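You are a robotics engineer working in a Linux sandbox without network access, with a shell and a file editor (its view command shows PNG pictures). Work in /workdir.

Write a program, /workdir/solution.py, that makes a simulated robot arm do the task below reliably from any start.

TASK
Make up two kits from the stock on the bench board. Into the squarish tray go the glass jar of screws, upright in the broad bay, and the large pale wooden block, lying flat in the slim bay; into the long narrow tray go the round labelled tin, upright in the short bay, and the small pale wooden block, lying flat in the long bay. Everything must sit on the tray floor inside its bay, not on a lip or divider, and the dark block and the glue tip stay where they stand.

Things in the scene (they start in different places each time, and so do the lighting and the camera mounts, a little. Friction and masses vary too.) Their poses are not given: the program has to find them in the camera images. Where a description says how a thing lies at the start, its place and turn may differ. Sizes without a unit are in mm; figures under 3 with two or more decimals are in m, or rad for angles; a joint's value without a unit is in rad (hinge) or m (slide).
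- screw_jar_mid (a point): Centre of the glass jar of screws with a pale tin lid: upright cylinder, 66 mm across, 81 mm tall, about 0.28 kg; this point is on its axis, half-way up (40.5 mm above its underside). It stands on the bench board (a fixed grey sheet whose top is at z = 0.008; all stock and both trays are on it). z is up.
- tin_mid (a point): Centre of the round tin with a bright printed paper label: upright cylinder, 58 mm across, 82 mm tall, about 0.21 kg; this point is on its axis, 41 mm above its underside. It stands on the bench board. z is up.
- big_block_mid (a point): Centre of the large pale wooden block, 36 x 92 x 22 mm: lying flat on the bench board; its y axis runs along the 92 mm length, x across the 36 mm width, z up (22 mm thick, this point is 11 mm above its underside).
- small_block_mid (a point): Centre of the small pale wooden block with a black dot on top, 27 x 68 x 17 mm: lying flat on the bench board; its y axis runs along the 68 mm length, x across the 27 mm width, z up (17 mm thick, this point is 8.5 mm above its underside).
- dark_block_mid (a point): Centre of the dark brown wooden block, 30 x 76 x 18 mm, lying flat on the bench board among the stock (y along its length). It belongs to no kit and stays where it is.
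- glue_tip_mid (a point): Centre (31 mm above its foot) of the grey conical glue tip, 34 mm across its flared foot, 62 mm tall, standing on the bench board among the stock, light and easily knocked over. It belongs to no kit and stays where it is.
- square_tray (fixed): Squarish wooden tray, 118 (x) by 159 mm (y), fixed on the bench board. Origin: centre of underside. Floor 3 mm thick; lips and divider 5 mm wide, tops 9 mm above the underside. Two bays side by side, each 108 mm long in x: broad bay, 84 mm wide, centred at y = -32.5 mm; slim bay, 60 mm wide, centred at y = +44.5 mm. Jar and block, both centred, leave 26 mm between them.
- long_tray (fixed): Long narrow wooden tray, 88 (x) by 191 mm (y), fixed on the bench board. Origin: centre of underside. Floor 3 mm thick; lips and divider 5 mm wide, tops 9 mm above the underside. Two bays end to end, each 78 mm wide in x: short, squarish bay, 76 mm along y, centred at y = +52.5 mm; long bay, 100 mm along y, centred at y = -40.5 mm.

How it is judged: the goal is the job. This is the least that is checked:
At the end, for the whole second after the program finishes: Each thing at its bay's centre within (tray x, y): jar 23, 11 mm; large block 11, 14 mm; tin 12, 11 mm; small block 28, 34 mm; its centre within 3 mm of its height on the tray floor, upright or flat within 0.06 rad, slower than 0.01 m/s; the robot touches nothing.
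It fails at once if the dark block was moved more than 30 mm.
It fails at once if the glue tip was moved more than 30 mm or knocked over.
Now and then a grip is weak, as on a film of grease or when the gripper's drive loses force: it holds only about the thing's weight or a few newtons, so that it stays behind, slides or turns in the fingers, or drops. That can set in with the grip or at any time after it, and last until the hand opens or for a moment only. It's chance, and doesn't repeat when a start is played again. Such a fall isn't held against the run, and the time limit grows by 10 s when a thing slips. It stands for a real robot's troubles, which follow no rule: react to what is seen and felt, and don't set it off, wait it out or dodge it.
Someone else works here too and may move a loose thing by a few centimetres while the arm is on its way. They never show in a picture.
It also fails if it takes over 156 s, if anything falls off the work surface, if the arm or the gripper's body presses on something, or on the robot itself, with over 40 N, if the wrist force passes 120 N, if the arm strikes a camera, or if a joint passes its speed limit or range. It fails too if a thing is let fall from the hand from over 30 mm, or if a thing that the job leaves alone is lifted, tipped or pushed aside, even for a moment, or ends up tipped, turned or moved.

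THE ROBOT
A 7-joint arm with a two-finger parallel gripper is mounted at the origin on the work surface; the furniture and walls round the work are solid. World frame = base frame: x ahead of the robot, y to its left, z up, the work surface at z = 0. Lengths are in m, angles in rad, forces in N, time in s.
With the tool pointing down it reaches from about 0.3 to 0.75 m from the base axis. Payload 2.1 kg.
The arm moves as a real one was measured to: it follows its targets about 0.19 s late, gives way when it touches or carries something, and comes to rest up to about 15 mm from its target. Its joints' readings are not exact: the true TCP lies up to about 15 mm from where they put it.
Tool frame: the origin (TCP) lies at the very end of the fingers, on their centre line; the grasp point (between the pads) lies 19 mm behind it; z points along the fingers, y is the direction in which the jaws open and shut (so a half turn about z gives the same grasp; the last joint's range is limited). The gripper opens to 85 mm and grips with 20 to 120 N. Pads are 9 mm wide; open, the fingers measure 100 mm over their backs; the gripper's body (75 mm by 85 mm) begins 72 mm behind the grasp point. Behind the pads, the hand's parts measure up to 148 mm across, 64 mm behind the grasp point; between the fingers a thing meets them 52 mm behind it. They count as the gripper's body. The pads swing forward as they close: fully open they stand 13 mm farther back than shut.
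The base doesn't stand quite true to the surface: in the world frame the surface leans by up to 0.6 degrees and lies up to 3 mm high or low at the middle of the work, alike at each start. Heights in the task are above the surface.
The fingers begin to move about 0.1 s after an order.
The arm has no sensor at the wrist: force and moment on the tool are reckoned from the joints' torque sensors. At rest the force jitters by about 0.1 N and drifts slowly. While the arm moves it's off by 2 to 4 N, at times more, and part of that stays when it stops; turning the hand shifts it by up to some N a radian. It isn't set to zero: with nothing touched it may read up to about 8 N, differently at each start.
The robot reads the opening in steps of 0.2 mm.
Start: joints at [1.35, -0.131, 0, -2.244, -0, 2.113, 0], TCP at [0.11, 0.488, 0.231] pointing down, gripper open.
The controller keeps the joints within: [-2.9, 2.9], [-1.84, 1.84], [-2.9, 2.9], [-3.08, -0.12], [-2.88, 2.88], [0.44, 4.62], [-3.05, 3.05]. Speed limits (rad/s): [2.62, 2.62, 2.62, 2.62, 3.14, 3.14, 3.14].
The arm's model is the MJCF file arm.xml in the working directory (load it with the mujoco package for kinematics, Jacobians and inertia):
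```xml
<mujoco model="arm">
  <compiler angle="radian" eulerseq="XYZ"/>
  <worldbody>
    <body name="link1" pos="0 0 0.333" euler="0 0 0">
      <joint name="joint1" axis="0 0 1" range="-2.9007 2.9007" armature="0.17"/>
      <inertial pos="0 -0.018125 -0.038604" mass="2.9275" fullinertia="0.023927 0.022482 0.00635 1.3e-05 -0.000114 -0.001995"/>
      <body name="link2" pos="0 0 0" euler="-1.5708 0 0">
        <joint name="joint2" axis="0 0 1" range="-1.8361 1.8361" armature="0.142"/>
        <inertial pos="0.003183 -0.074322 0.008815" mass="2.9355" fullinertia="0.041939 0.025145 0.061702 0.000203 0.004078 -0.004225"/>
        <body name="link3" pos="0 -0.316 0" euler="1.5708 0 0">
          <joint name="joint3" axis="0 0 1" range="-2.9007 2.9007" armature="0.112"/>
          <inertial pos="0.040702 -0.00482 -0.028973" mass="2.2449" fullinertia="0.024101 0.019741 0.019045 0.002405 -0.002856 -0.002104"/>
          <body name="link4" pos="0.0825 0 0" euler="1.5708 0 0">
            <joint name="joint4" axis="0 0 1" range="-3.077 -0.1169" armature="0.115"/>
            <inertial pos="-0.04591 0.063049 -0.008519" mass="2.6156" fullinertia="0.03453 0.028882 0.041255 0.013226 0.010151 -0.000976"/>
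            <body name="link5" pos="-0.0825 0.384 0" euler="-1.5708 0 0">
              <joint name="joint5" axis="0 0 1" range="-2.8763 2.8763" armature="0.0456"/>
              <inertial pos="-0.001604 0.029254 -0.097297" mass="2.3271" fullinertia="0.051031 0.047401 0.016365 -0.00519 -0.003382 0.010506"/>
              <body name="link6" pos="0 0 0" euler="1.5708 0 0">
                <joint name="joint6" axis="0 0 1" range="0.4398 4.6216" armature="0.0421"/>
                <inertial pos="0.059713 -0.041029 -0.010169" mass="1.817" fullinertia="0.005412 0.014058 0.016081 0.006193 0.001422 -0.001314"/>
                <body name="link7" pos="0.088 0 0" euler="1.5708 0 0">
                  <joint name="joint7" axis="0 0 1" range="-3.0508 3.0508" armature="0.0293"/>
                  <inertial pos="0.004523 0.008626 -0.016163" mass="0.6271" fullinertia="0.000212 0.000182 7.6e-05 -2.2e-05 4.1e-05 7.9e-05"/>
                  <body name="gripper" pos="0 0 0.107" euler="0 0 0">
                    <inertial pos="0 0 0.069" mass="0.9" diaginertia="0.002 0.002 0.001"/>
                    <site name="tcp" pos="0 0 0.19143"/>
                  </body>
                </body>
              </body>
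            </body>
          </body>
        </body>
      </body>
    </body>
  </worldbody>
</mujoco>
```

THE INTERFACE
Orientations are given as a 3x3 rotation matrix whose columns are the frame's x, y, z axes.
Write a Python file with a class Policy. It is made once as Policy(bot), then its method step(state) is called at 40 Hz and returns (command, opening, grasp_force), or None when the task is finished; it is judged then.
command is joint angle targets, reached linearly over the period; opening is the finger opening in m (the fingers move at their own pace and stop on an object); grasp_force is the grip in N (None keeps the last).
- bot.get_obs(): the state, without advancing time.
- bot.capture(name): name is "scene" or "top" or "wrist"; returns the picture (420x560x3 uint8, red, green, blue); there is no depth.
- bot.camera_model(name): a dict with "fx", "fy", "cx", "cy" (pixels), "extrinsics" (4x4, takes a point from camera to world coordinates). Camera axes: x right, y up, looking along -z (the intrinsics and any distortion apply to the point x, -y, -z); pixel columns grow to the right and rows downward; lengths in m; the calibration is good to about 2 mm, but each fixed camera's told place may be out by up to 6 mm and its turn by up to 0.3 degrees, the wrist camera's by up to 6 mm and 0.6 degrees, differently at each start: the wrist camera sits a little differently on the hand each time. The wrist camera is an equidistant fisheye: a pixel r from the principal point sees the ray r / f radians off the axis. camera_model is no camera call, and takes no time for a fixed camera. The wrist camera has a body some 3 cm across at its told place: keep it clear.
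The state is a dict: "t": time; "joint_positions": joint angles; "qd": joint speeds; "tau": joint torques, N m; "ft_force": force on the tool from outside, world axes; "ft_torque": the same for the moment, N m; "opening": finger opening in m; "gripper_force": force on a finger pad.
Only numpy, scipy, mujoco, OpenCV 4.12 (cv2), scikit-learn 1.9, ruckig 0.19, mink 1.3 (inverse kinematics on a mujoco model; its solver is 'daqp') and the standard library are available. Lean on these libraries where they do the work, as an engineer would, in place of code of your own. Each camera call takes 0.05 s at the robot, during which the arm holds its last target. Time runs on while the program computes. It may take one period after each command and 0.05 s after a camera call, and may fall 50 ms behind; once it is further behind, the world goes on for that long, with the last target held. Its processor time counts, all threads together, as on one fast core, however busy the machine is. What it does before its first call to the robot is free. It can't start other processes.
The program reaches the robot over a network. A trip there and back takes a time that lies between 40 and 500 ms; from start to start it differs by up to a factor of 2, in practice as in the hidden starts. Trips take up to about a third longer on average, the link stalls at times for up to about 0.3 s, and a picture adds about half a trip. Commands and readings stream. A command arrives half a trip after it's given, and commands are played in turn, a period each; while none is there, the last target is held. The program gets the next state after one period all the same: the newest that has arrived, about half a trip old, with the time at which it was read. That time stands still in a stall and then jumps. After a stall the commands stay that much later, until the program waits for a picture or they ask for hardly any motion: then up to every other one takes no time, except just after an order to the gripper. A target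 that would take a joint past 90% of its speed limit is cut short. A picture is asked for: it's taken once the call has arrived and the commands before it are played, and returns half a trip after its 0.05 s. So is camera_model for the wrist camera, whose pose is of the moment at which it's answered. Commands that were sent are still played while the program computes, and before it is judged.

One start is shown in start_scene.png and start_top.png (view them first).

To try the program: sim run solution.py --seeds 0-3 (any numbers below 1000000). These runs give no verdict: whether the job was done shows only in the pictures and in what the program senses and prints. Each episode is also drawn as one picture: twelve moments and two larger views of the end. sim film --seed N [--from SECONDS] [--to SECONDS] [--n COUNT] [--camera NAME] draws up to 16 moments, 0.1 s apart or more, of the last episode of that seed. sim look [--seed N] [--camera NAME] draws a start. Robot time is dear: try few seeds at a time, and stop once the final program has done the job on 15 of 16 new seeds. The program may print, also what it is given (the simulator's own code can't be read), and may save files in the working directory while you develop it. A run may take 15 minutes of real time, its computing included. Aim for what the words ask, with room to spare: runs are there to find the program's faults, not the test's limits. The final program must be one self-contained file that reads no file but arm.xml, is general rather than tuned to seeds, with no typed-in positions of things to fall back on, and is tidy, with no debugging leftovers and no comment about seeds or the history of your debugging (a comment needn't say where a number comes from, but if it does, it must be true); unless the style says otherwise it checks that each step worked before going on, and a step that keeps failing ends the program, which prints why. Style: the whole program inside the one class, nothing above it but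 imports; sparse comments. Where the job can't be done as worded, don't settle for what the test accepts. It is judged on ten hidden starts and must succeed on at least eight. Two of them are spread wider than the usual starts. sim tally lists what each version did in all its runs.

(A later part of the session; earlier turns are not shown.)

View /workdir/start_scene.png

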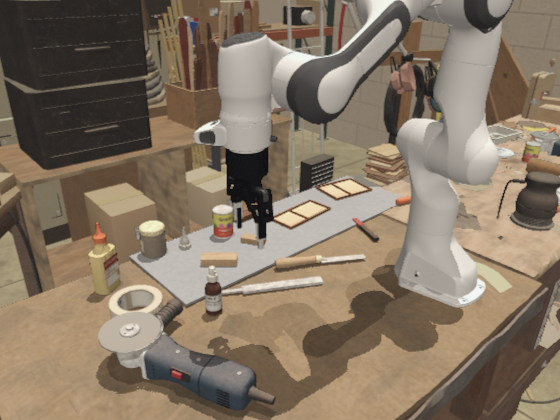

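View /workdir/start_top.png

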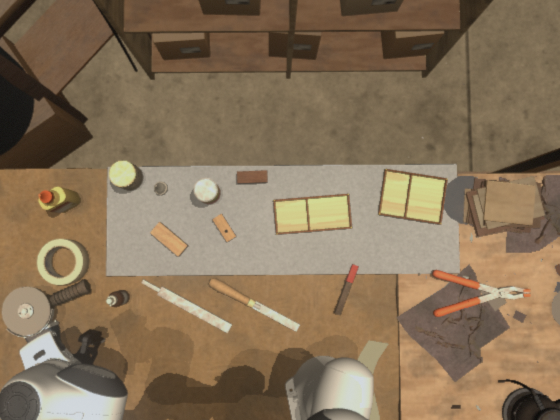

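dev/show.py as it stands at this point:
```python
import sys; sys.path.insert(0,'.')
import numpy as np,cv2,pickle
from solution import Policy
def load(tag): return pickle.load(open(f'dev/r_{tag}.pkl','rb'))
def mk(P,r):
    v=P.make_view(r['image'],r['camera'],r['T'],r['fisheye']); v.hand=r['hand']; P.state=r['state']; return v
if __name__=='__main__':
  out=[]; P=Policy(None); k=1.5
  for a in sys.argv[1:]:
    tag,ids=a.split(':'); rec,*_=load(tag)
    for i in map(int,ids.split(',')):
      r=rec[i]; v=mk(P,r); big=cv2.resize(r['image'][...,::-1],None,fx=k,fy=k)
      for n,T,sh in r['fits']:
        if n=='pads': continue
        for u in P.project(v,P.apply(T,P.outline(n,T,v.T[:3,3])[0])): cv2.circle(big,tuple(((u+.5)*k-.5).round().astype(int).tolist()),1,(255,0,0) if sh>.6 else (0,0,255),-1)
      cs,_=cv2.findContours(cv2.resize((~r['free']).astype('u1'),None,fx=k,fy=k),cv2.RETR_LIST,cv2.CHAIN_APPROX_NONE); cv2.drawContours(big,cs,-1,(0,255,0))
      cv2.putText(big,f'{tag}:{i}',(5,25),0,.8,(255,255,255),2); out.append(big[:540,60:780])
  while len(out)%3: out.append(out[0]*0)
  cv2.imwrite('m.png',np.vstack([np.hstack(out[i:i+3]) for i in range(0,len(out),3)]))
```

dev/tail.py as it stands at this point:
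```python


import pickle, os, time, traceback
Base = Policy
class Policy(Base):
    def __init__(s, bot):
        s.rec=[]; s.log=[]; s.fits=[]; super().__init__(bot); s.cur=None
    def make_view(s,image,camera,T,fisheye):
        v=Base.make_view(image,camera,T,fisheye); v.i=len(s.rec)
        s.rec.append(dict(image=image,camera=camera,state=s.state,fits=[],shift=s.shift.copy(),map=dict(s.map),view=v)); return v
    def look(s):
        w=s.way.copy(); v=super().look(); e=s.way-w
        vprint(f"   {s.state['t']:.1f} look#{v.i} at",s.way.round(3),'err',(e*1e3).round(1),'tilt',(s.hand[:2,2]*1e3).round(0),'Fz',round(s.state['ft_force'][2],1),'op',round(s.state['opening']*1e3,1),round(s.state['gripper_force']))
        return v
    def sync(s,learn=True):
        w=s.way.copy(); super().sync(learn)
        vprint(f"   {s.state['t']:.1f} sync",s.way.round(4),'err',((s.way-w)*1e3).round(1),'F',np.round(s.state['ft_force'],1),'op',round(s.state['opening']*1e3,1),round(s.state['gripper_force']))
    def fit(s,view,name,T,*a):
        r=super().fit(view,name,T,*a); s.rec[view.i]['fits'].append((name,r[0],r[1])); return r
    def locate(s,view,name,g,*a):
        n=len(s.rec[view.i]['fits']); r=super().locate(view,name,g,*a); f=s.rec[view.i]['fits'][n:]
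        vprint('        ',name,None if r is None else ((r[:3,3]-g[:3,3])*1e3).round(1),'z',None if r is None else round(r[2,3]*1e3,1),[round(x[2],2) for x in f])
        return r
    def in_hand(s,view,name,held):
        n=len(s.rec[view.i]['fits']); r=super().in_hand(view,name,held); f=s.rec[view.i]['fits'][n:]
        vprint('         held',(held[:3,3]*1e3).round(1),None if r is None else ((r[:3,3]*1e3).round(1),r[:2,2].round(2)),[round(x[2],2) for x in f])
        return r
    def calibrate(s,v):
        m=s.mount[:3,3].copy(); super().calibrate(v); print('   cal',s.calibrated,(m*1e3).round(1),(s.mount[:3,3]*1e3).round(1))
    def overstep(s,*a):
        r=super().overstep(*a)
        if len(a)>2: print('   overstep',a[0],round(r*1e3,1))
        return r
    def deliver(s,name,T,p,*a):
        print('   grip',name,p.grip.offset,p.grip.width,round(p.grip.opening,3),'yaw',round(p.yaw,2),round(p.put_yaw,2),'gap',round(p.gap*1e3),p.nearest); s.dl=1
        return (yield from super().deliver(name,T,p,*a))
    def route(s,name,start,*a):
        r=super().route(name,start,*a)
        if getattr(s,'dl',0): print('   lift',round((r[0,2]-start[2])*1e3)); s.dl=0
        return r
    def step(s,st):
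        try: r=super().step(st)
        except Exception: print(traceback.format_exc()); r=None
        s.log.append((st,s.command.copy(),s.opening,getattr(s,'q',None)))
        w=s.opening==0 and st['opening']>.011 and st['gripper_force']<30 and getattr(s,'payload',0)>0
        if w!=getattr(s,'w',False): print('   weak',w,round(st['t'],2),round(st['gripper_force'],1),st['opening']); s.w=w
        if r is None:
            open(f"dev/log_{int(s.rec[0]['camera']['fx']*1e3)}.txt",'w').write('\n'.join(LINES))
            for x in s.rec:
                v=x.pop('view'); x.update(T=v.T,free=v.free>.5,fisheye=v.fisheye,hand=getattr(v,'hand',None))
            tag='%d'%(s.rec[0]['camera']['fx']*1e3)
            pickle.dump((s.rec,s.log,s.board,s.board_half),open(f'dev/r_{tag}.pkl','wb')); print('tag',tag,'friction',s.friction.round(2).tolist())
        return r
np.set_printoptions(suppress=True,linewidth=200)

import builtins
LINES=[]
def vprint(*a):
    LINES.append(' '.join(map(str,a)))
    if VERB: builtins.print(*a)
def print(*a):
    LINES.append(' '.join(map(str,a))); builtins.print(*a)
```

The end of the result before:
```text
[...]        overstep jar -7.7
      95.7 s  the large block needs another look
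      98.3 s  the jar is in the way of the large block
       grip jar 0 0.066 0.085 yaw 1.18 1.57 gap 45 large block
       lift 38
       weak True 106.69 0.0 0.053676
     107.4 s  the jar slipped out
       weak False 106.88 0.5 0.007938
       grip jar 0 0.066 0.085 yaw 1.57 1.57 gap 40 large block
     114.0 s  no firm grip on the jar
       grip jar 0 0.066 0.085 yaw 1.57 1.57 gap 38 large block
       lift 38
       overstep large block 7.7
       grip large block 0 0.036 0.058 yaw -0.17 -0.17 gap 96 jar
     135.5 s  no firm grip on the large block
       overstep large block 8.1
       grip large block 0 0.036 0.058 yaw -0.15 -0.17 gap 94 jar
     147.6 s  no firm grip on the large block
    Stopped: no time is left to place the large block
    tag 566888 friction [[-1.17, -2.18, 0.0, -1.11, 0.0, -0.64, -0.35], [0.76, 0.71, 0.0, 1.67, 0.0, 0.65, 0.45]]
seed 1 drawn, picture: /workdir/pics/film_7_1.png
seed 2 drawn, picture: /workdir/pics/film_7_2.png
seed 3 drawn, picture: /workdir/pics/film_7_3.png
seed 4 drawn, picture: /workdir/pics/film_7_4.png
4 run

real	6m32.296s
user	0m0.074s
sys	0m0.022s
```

```bash
cd /workdir; sed -i "s/s.rec\[0\]\['camera'\]\['fx'\]\*1e3/abs(s.rec[0]['camera']['extrinsics'][0][3])*1e7%1e4/g" dev/tail.py; cp dev/r_566888.pkl dev/r_b.pkl; cut -c1-150 dev/log_566888.txt | awk 'NR<48 || (NR>125 && NR<150)'; grep -n "look#" dev/log_566888.txt | tail -25 | cut -c1-70
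```

View /workdir/pics/film_7_2.png

```text
   cal False [ -68.     4.9 -171.3] [ -68.     4.9 -171.3]
   4.3 look#1 at [0.413 0.217 0.118 0.117] err [ 1.5 -4.2 -4.5 -8.3] tilt [-3. -2.] Fz -0.2 op 85.0 0
         jar None z None []
         dark block [14.1 -4.3 -2.8] z 5.2 [1.0]
         small block [ 9.2 -0.6 -3. ] z 5.0 [1.0]
         large block [11.9 -1.7  1.2] z 9.2 [1.0]
   6.2 look#2 at [0.421 0.22  0.036 0.147] err [-2.1  0.4 -2.9  1. ] tilt [0. 0.] Fz -0.5 op 58.0 0
         large block [-1.2  1.7  0.6] z 9.8 [1.0]
   7.6 look#3 at [0.421 0.22  0.019 0.147] err [-0.6 -1.5  1.5  0.6] tilt [1. 0.] Fz -0.4 op 58.0 0
         large block [-0.   0.4  0.3] z 10.1 [1.0]
   grip large block -0.01 0.036 0.058 yaw 0.15 -0.17 gap 24 jar
   8.5 sync [0.4223 0.2207 0.0199 0.1467] err [1.1 0.6 0.7 0. ] F [-1.2  2.2 -1.1] op 33.1 62
   lift 38
   9.9 look#4 at [0.423 0.221 0.059 0.146] err [ 1.1  0.4  1.4 -0.5] tilt [-1. -1.] Fz -0.8 op 33.1 62
         held [-10.3   0.    9.8] (array([-9.5, -0.8,  9.7]), array([ 0., -0.])) [1.0]
   13.5 look#5 at [ 0.483 -0.169  0.058 -0.174] err [-1.7 -1.6 -0.2 -0.5] tilt [ 0. -0.] Fz -0.6 op 33.1 62
         held [-9.5 -0.8  9.7] (array([-9.8, -1.1,  9.4]), array([ 0., -0.])) [0.98]
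         square tray [ 1.7 -4.6  9.2] z 15.8 [0.99]
   14.8 look#6 at [ 0.485 -0.17   0.049 -0.149] err [0.4 2.5 0.3 1.5] tilt [ 2. -1.] Fz -0.5 op 33.1 62
         held [-9.5 -0.8  9.7] (array([-9.8, -0.8,  9.5]), array([ 0., -0.])) [1.0]
         square tray [ 0.1  0.  -0.1] z 15.7 [0.98]
   16.1 sync [ 0.4852 -0.1724  0.0242 -0.1508] err [ 0.2  0.3  1.8 -0.2] F [-1.7  2.6  0.5] op 33.1 62
   17.1 sync [ 0.4853 -0.1725  0.024  -0.1509] err [ 0.1 -0.1  6.6 -0. ] F [-3.   2.9  4.2] op 33.3 62
   18.9 look#7 at [ 0.488 -0.173  0.071 -0.151] err [ 2.4 -0.8  2.4 -0. ] tilt [ 0. -0.] Fz -0.8 op 44.0 0
         large block [-1.5 -3.9  5.8] z 24.5 [0.61, 0.78, 0.77, 1.0, 0.81]
         square tray [-0.4 -1.  -1.2] z 14.5 [0.95]
  18.9 s  the large block isn't seen to be seated in its bay
   cal True [ -68.     4.9 -171.3] [ -67.3    6.  -177.3]
   21.1 look#8 at [ 0.479 -0.176  0.129 -0.17 ] err [ 3.9 -2.3 -1.  -0.6] tilt [ 1. -0.] Fz -0.7 op 85.0 0
         square tray [-0.1 -3.1  5.6] z 21.0 [1.0]
         large block [-0.9 -4.4 11.2] z 36.5 [0.64, 0.95, 0.81, 0.56, 0.81]
         square tray [-0.   0.   0.1] z 21.0 [0.99]
   22.9 look#9 at [ 0.473 -0.176  0.064 -0.171] err [-1.   0.8 -2.8 -0.1] tilt [ 2. -1.] Fz -0.3 op 58.0 0
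         large block [-6.9 11.3  5.9] z 42.4 [0.78]
   24.2 look#10 at [ 0.469 -0.166  0.072 -0.171] err [2.  0.5 0.  0.8] tilt [-0. -0.] Fz -0.6 op 58.0 0
         large block [0.5 6.4 0.4] z 42.8 [0.88]
   25.4 look#11 at [ 0.469 -0.16   0.073 -0.155] err [ 1.7  0.7 -0.2  2. ] tilt [ 2. -1.] Fz -0.7 op 58.0 0
         large block [-4.4  0.9  7.8] z 50.6 [0.92]
   26.6 look#12 at [ 0.463 -0.159  0.081 -0.15 ] err [ 0.2  0.7 -0.   0. ] tilt [ 1. -0.] Fz -1.2 op 58.0 0
         large block [-1.   0.1  1. ] z 51.6 [0.92]
   28.0 look#13 at [ 0.461 -0.159  0.06  -0.152] err [-1.5  0.1  0.8 -0.3] tilt [ 3. -1.] Fz 0.2 op 58.0 0
         large block [-0.8 -3.7 -3.6] z 47.9 [0.78]
   29.2 look#14 at [ 0.459 -0.163  0.057 -0.138] err [-2.1  0.2  1.3 -0.6] tilt [-1. -0.] Fz -0.0 op 58.0 0
         large block [ 0.1 -1.1 -3.9] z 44.1 [0.71]
   30.4 look#15 at [ 0.461 -0.164  0.052 -0.124] err [-0.2  0.4  0.2  0.2] tilt [-0. -0.] Fz -0.5 op 58.0 0
         large block [ 0.6  5.8 -1.4] z 42.6 [0.47, 0.71, 0.52, 0.46, 0.57]
   31.6 look#16 at [ 0.463 -0.16   0.051 -0.086] err [0.  0.5 0.4 0.8] tilt [-0. -0.] Fz -1.2 op 58.0 0
   92.2 look#38 at [0.49  0.075 0.136 1.434] err [ 2.6 -0.3  0.1 -1.5] tilt [4. 1.] Fz -0.5 op 85.0 0
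         long tray [-0.1 -0.5 -1.5] z 19.3 [0.86]
         tin [-1.   1.6  0.6] z 17.4 [0.85]
         long tray [ 0.   0.  -0.1] z 19.3 [1.0]
   overstep tin -6.4
         small block [-0.1  1.   0.7] z 19.2 [1.0]
         long tray [ 0.  0. -0.] z 19.3 [1.0]
   overstep small block -14.7
   95.7 look#39 at [ 0.463 -0.223  0.135 -1.744] err [-3.1  1.   1.1 -0.2] tilt [-3.  0.] Fz -0.4 op 85.0 0
         square tray [-0.4 -0.8  0.4] z 19.1 [0.86]
         jar [-0.7  0.  -0.1] z 17.6 [0.89]
         square tray [-0.   0.  -0.1] z 19.0 [0.99]
   overstep jar -7.7
         large block [ 4.5  4.4 13.8] z 43.9 [0.25, 0.73, 0.53, 0.67, 0.73]
         square tray [0.  0.  0.1] z 19.1 [1.0]
  95.7 s  the large block needs another look
   98.3 look#40 at [ 0.49  -0.167  0.135 -0.156] err [1.4 2.8 1.1 2.2] tilt [ 3. -3.] Fz 0.3 op 85.0 0
         square tray [ 0.7 -1.2  2. ] z 20.6 [0.84]
         jar [ 1.  -2.   0.9] z 18.1 [0.82]
         large block [-14.8  -1.3  23.6] z 66.9 [0.67, 0.89, 0.73, 0.75, 0.72]
         square tray [0.3 0.4 1.7] z 21.8 [0.77]
  98.3 s  the jar is in the way of the large block
   100.6 look#41 at [ 0.462 -0.251  0.134  0.786] err [-0.4  0.5 -0.1  0.2] tilt [-5. -0.] Fz -0.7 op 85.0 0
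         square tray [0.1 0.  1. ] z 19.8 [0.7]
142:   98.3 look#40 at [ 0.49  -0.167  0.135 -0.156] err [1.4 2.8 1.1 
148:   100.6 look#41 at [ 0.462 -0.251  0.134  0.786] err [-0.4  0.5 -
152:   102.5 look#42 at [ 0.464 -0.249  0.105  1.18 ] err [ 1.2  1.6 -
154:   104.1 look#43 at [ 0.463 -0.249  0.065  1.18 ] err [ 0.5  0.4 -
159:   106.5 look#44 at [ 0.464 -0.248  0.104  1.18 ] err [-0.1  0.7 -
162:   107.4 look#45 at [ 0.46  -0.246  0.108  1.201] err [ 3.4  1.8  
165:   109.7 look#46 at [ 0.461 -0.248  0.135  1.571] err [-1.8  0.7  
169:   111.2 look#47 at [ 0.459 -0.239  0.108  1.572] err [ 1.4  1.1 -
171:   113.0 look#48 at [ 0.458 -0.241  0.068  1.569] err [-0.  -1.1  
176:   116.4 look#49 at [ 0.458 -0.238  0.134  1.572] err [-0.6  0.9  
180:   117.9 look#50 at [ 0.457 -0.239  0.106  1.569] err [-0.6 -0.1 -
182:   119.5 look#51 at [ 0.457 -0.239  0.067  1.572] err [-0.1  0.1 -
187:   121.8 look#52 at [ 0.458 -0.238  0.105  1.571] err [-0.4  0.6 -
189:   124.4 look#53 at [ 0.331 -0.078  0.106  1.573] err [-0.6  2.6  
192:   130.0 look#54 at [ 0.464 -0.17   0.134 -0.173] err [ 0.  -1.5 -
198:   131.7 look#55 at [ 0.461 -0.168  0.092 -0.175] err [ 0.3 -1.1 -
200:   133.1 look#56 at [ 0.46  -0.166  0.08  -0.155] err [ 1.5  0.   
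202:   134.3 look#57 at [ 0.46  -0.166  0.079 -0.16 ] err [ 1.1 -0.8  
207:   138.3 look#58 at [ 0.458 -0.167  0.134 -0.15 ] err [-0.3 -0.6 -
213:   139.9 look#59 at [ 0.46  -0.166  0.089 -0.153] err [-0.5  0.  -
215:   141.1 look#60 at [ 0.464 -0.165  0.097 -0.148] err [ 1.   0.5  
217:   142.5 look#61 at [ 0.464 -0.167  0.078 -0.151] err [ 0.1 -0.5 -
219:   143.7 look#62 at [ 0.461 -0.166  0.078 -0.159] err [ 0.9 -0.4  
221:   145.0 look#63 at [ 0.46  -0.164  0.082 -0.139] err [0.9 0.1 0.1
223:   146.2 look#64 at [ 0.458 -0.165  0.079 -0.156] err [-1.  -0.8
```

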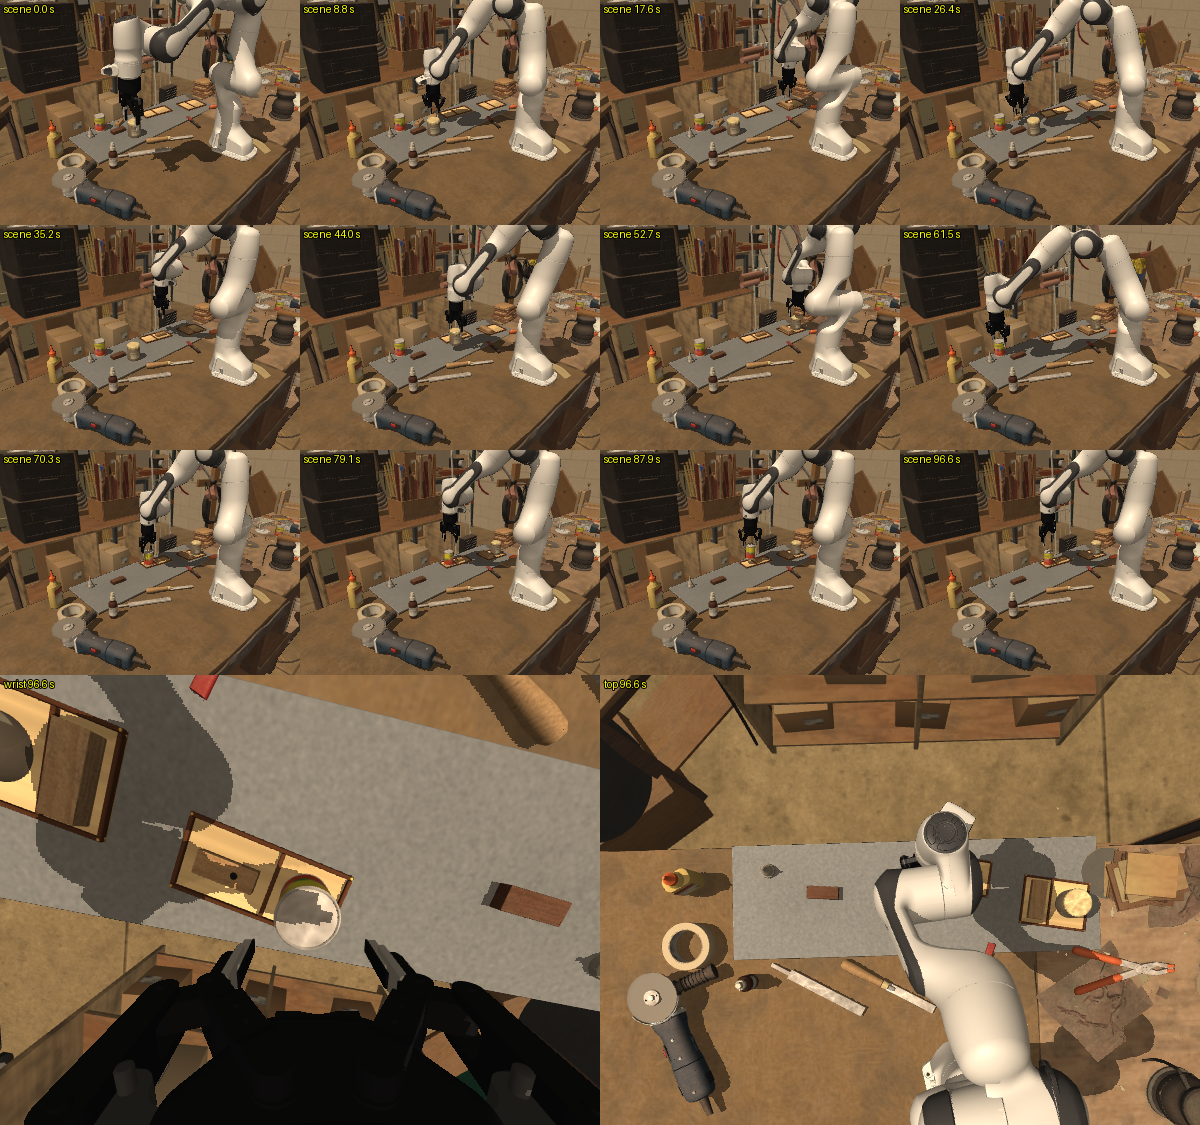

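```bash
cd /workdir; python - <<'E'
import sys; sys.path.insert(0,'dev')
from show import *
out=[]
for tag,ids in (('b',(1,7,8,39,40,38)),('a',(7,14,22))):
  rec,*_=load(tag)
  for i in ids:
    im=rec[i]['image']; f=cv2.GaussianBlur(im.astype('f4')+8,(0,0),.8); rg=np.log(f[...,0]/f[...,1])
    g=cv2.cvtColor(np.clip(100+(rg-np.median(rg))*600,0,255).astype('u1'),cv2.COLOR_GRAY2BGR)
    out.append(np.hstack([im[40:380,130:450,::-1],g[40:380,130:450]]))
cv2.imwrite('m.png',np.vstack([np.hstack(out[i:i+3]) for i in range(0,9,3)]))
rec,*_=load('b')
for i in (1,8): print([ (round(f[2],2),((np.linalg.inv(rec[i]['hand'])@f[1])[:3,3]*1e3).round(1).tolist()) for f in rec[i]['fits'] if f[0]=='pads'])
cv2.imwrite('m2.png',np.vstack([cv2.resize((255*(rec[i]['image'][245:365,150:450,::-1]/255)**.6).astype('u1'),None,fx=4,fy=4,interpolation=cv2.INTER_CUBIC) for i in (1,8)]))
E
```

View /workdir/m.png

View /workdir/m2.png

```text
[(0.6, [-4.3, -3.0, -2.7]), (0.68, [-0.6, -1.0, 5.7]), (0.6, [-6.3, 3.3, -8.3]), (0.43, [-0.3, -1.6, -0.5]), (0.63, [-0.6, -1.0, 5.8]), (0.3, [-1.1, 3.1, -7.8]), (0.35, [1.5, -2.4, -2.0]), (0.5, [0.5, -0.6, 2.7]), (0.22, [5.4, 2.6, 7.7]), (0.67, [-0.7, -1.0, 5.7])]
[(0.68, [-4.4, -3.0, -2.9]), (1.0, [-0.7, -1.0, 5.9]), (0.52, [-5.4, 2.5, -6.1]), (0.82, [-0.7, -1.4, 0.8]), (0.98, [-0.7, -1.0, 5.8]), (0.38, [-0.9, 3.1, -8.3]), (0.78, [-0.0, -1.7, 0.1]), (0.83, [-0.1, -0.7, 1.2]), (0.25, [4.8, 2.2, 5.2]), (1.0, [-0.7, -1.0, 5.9])]
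```

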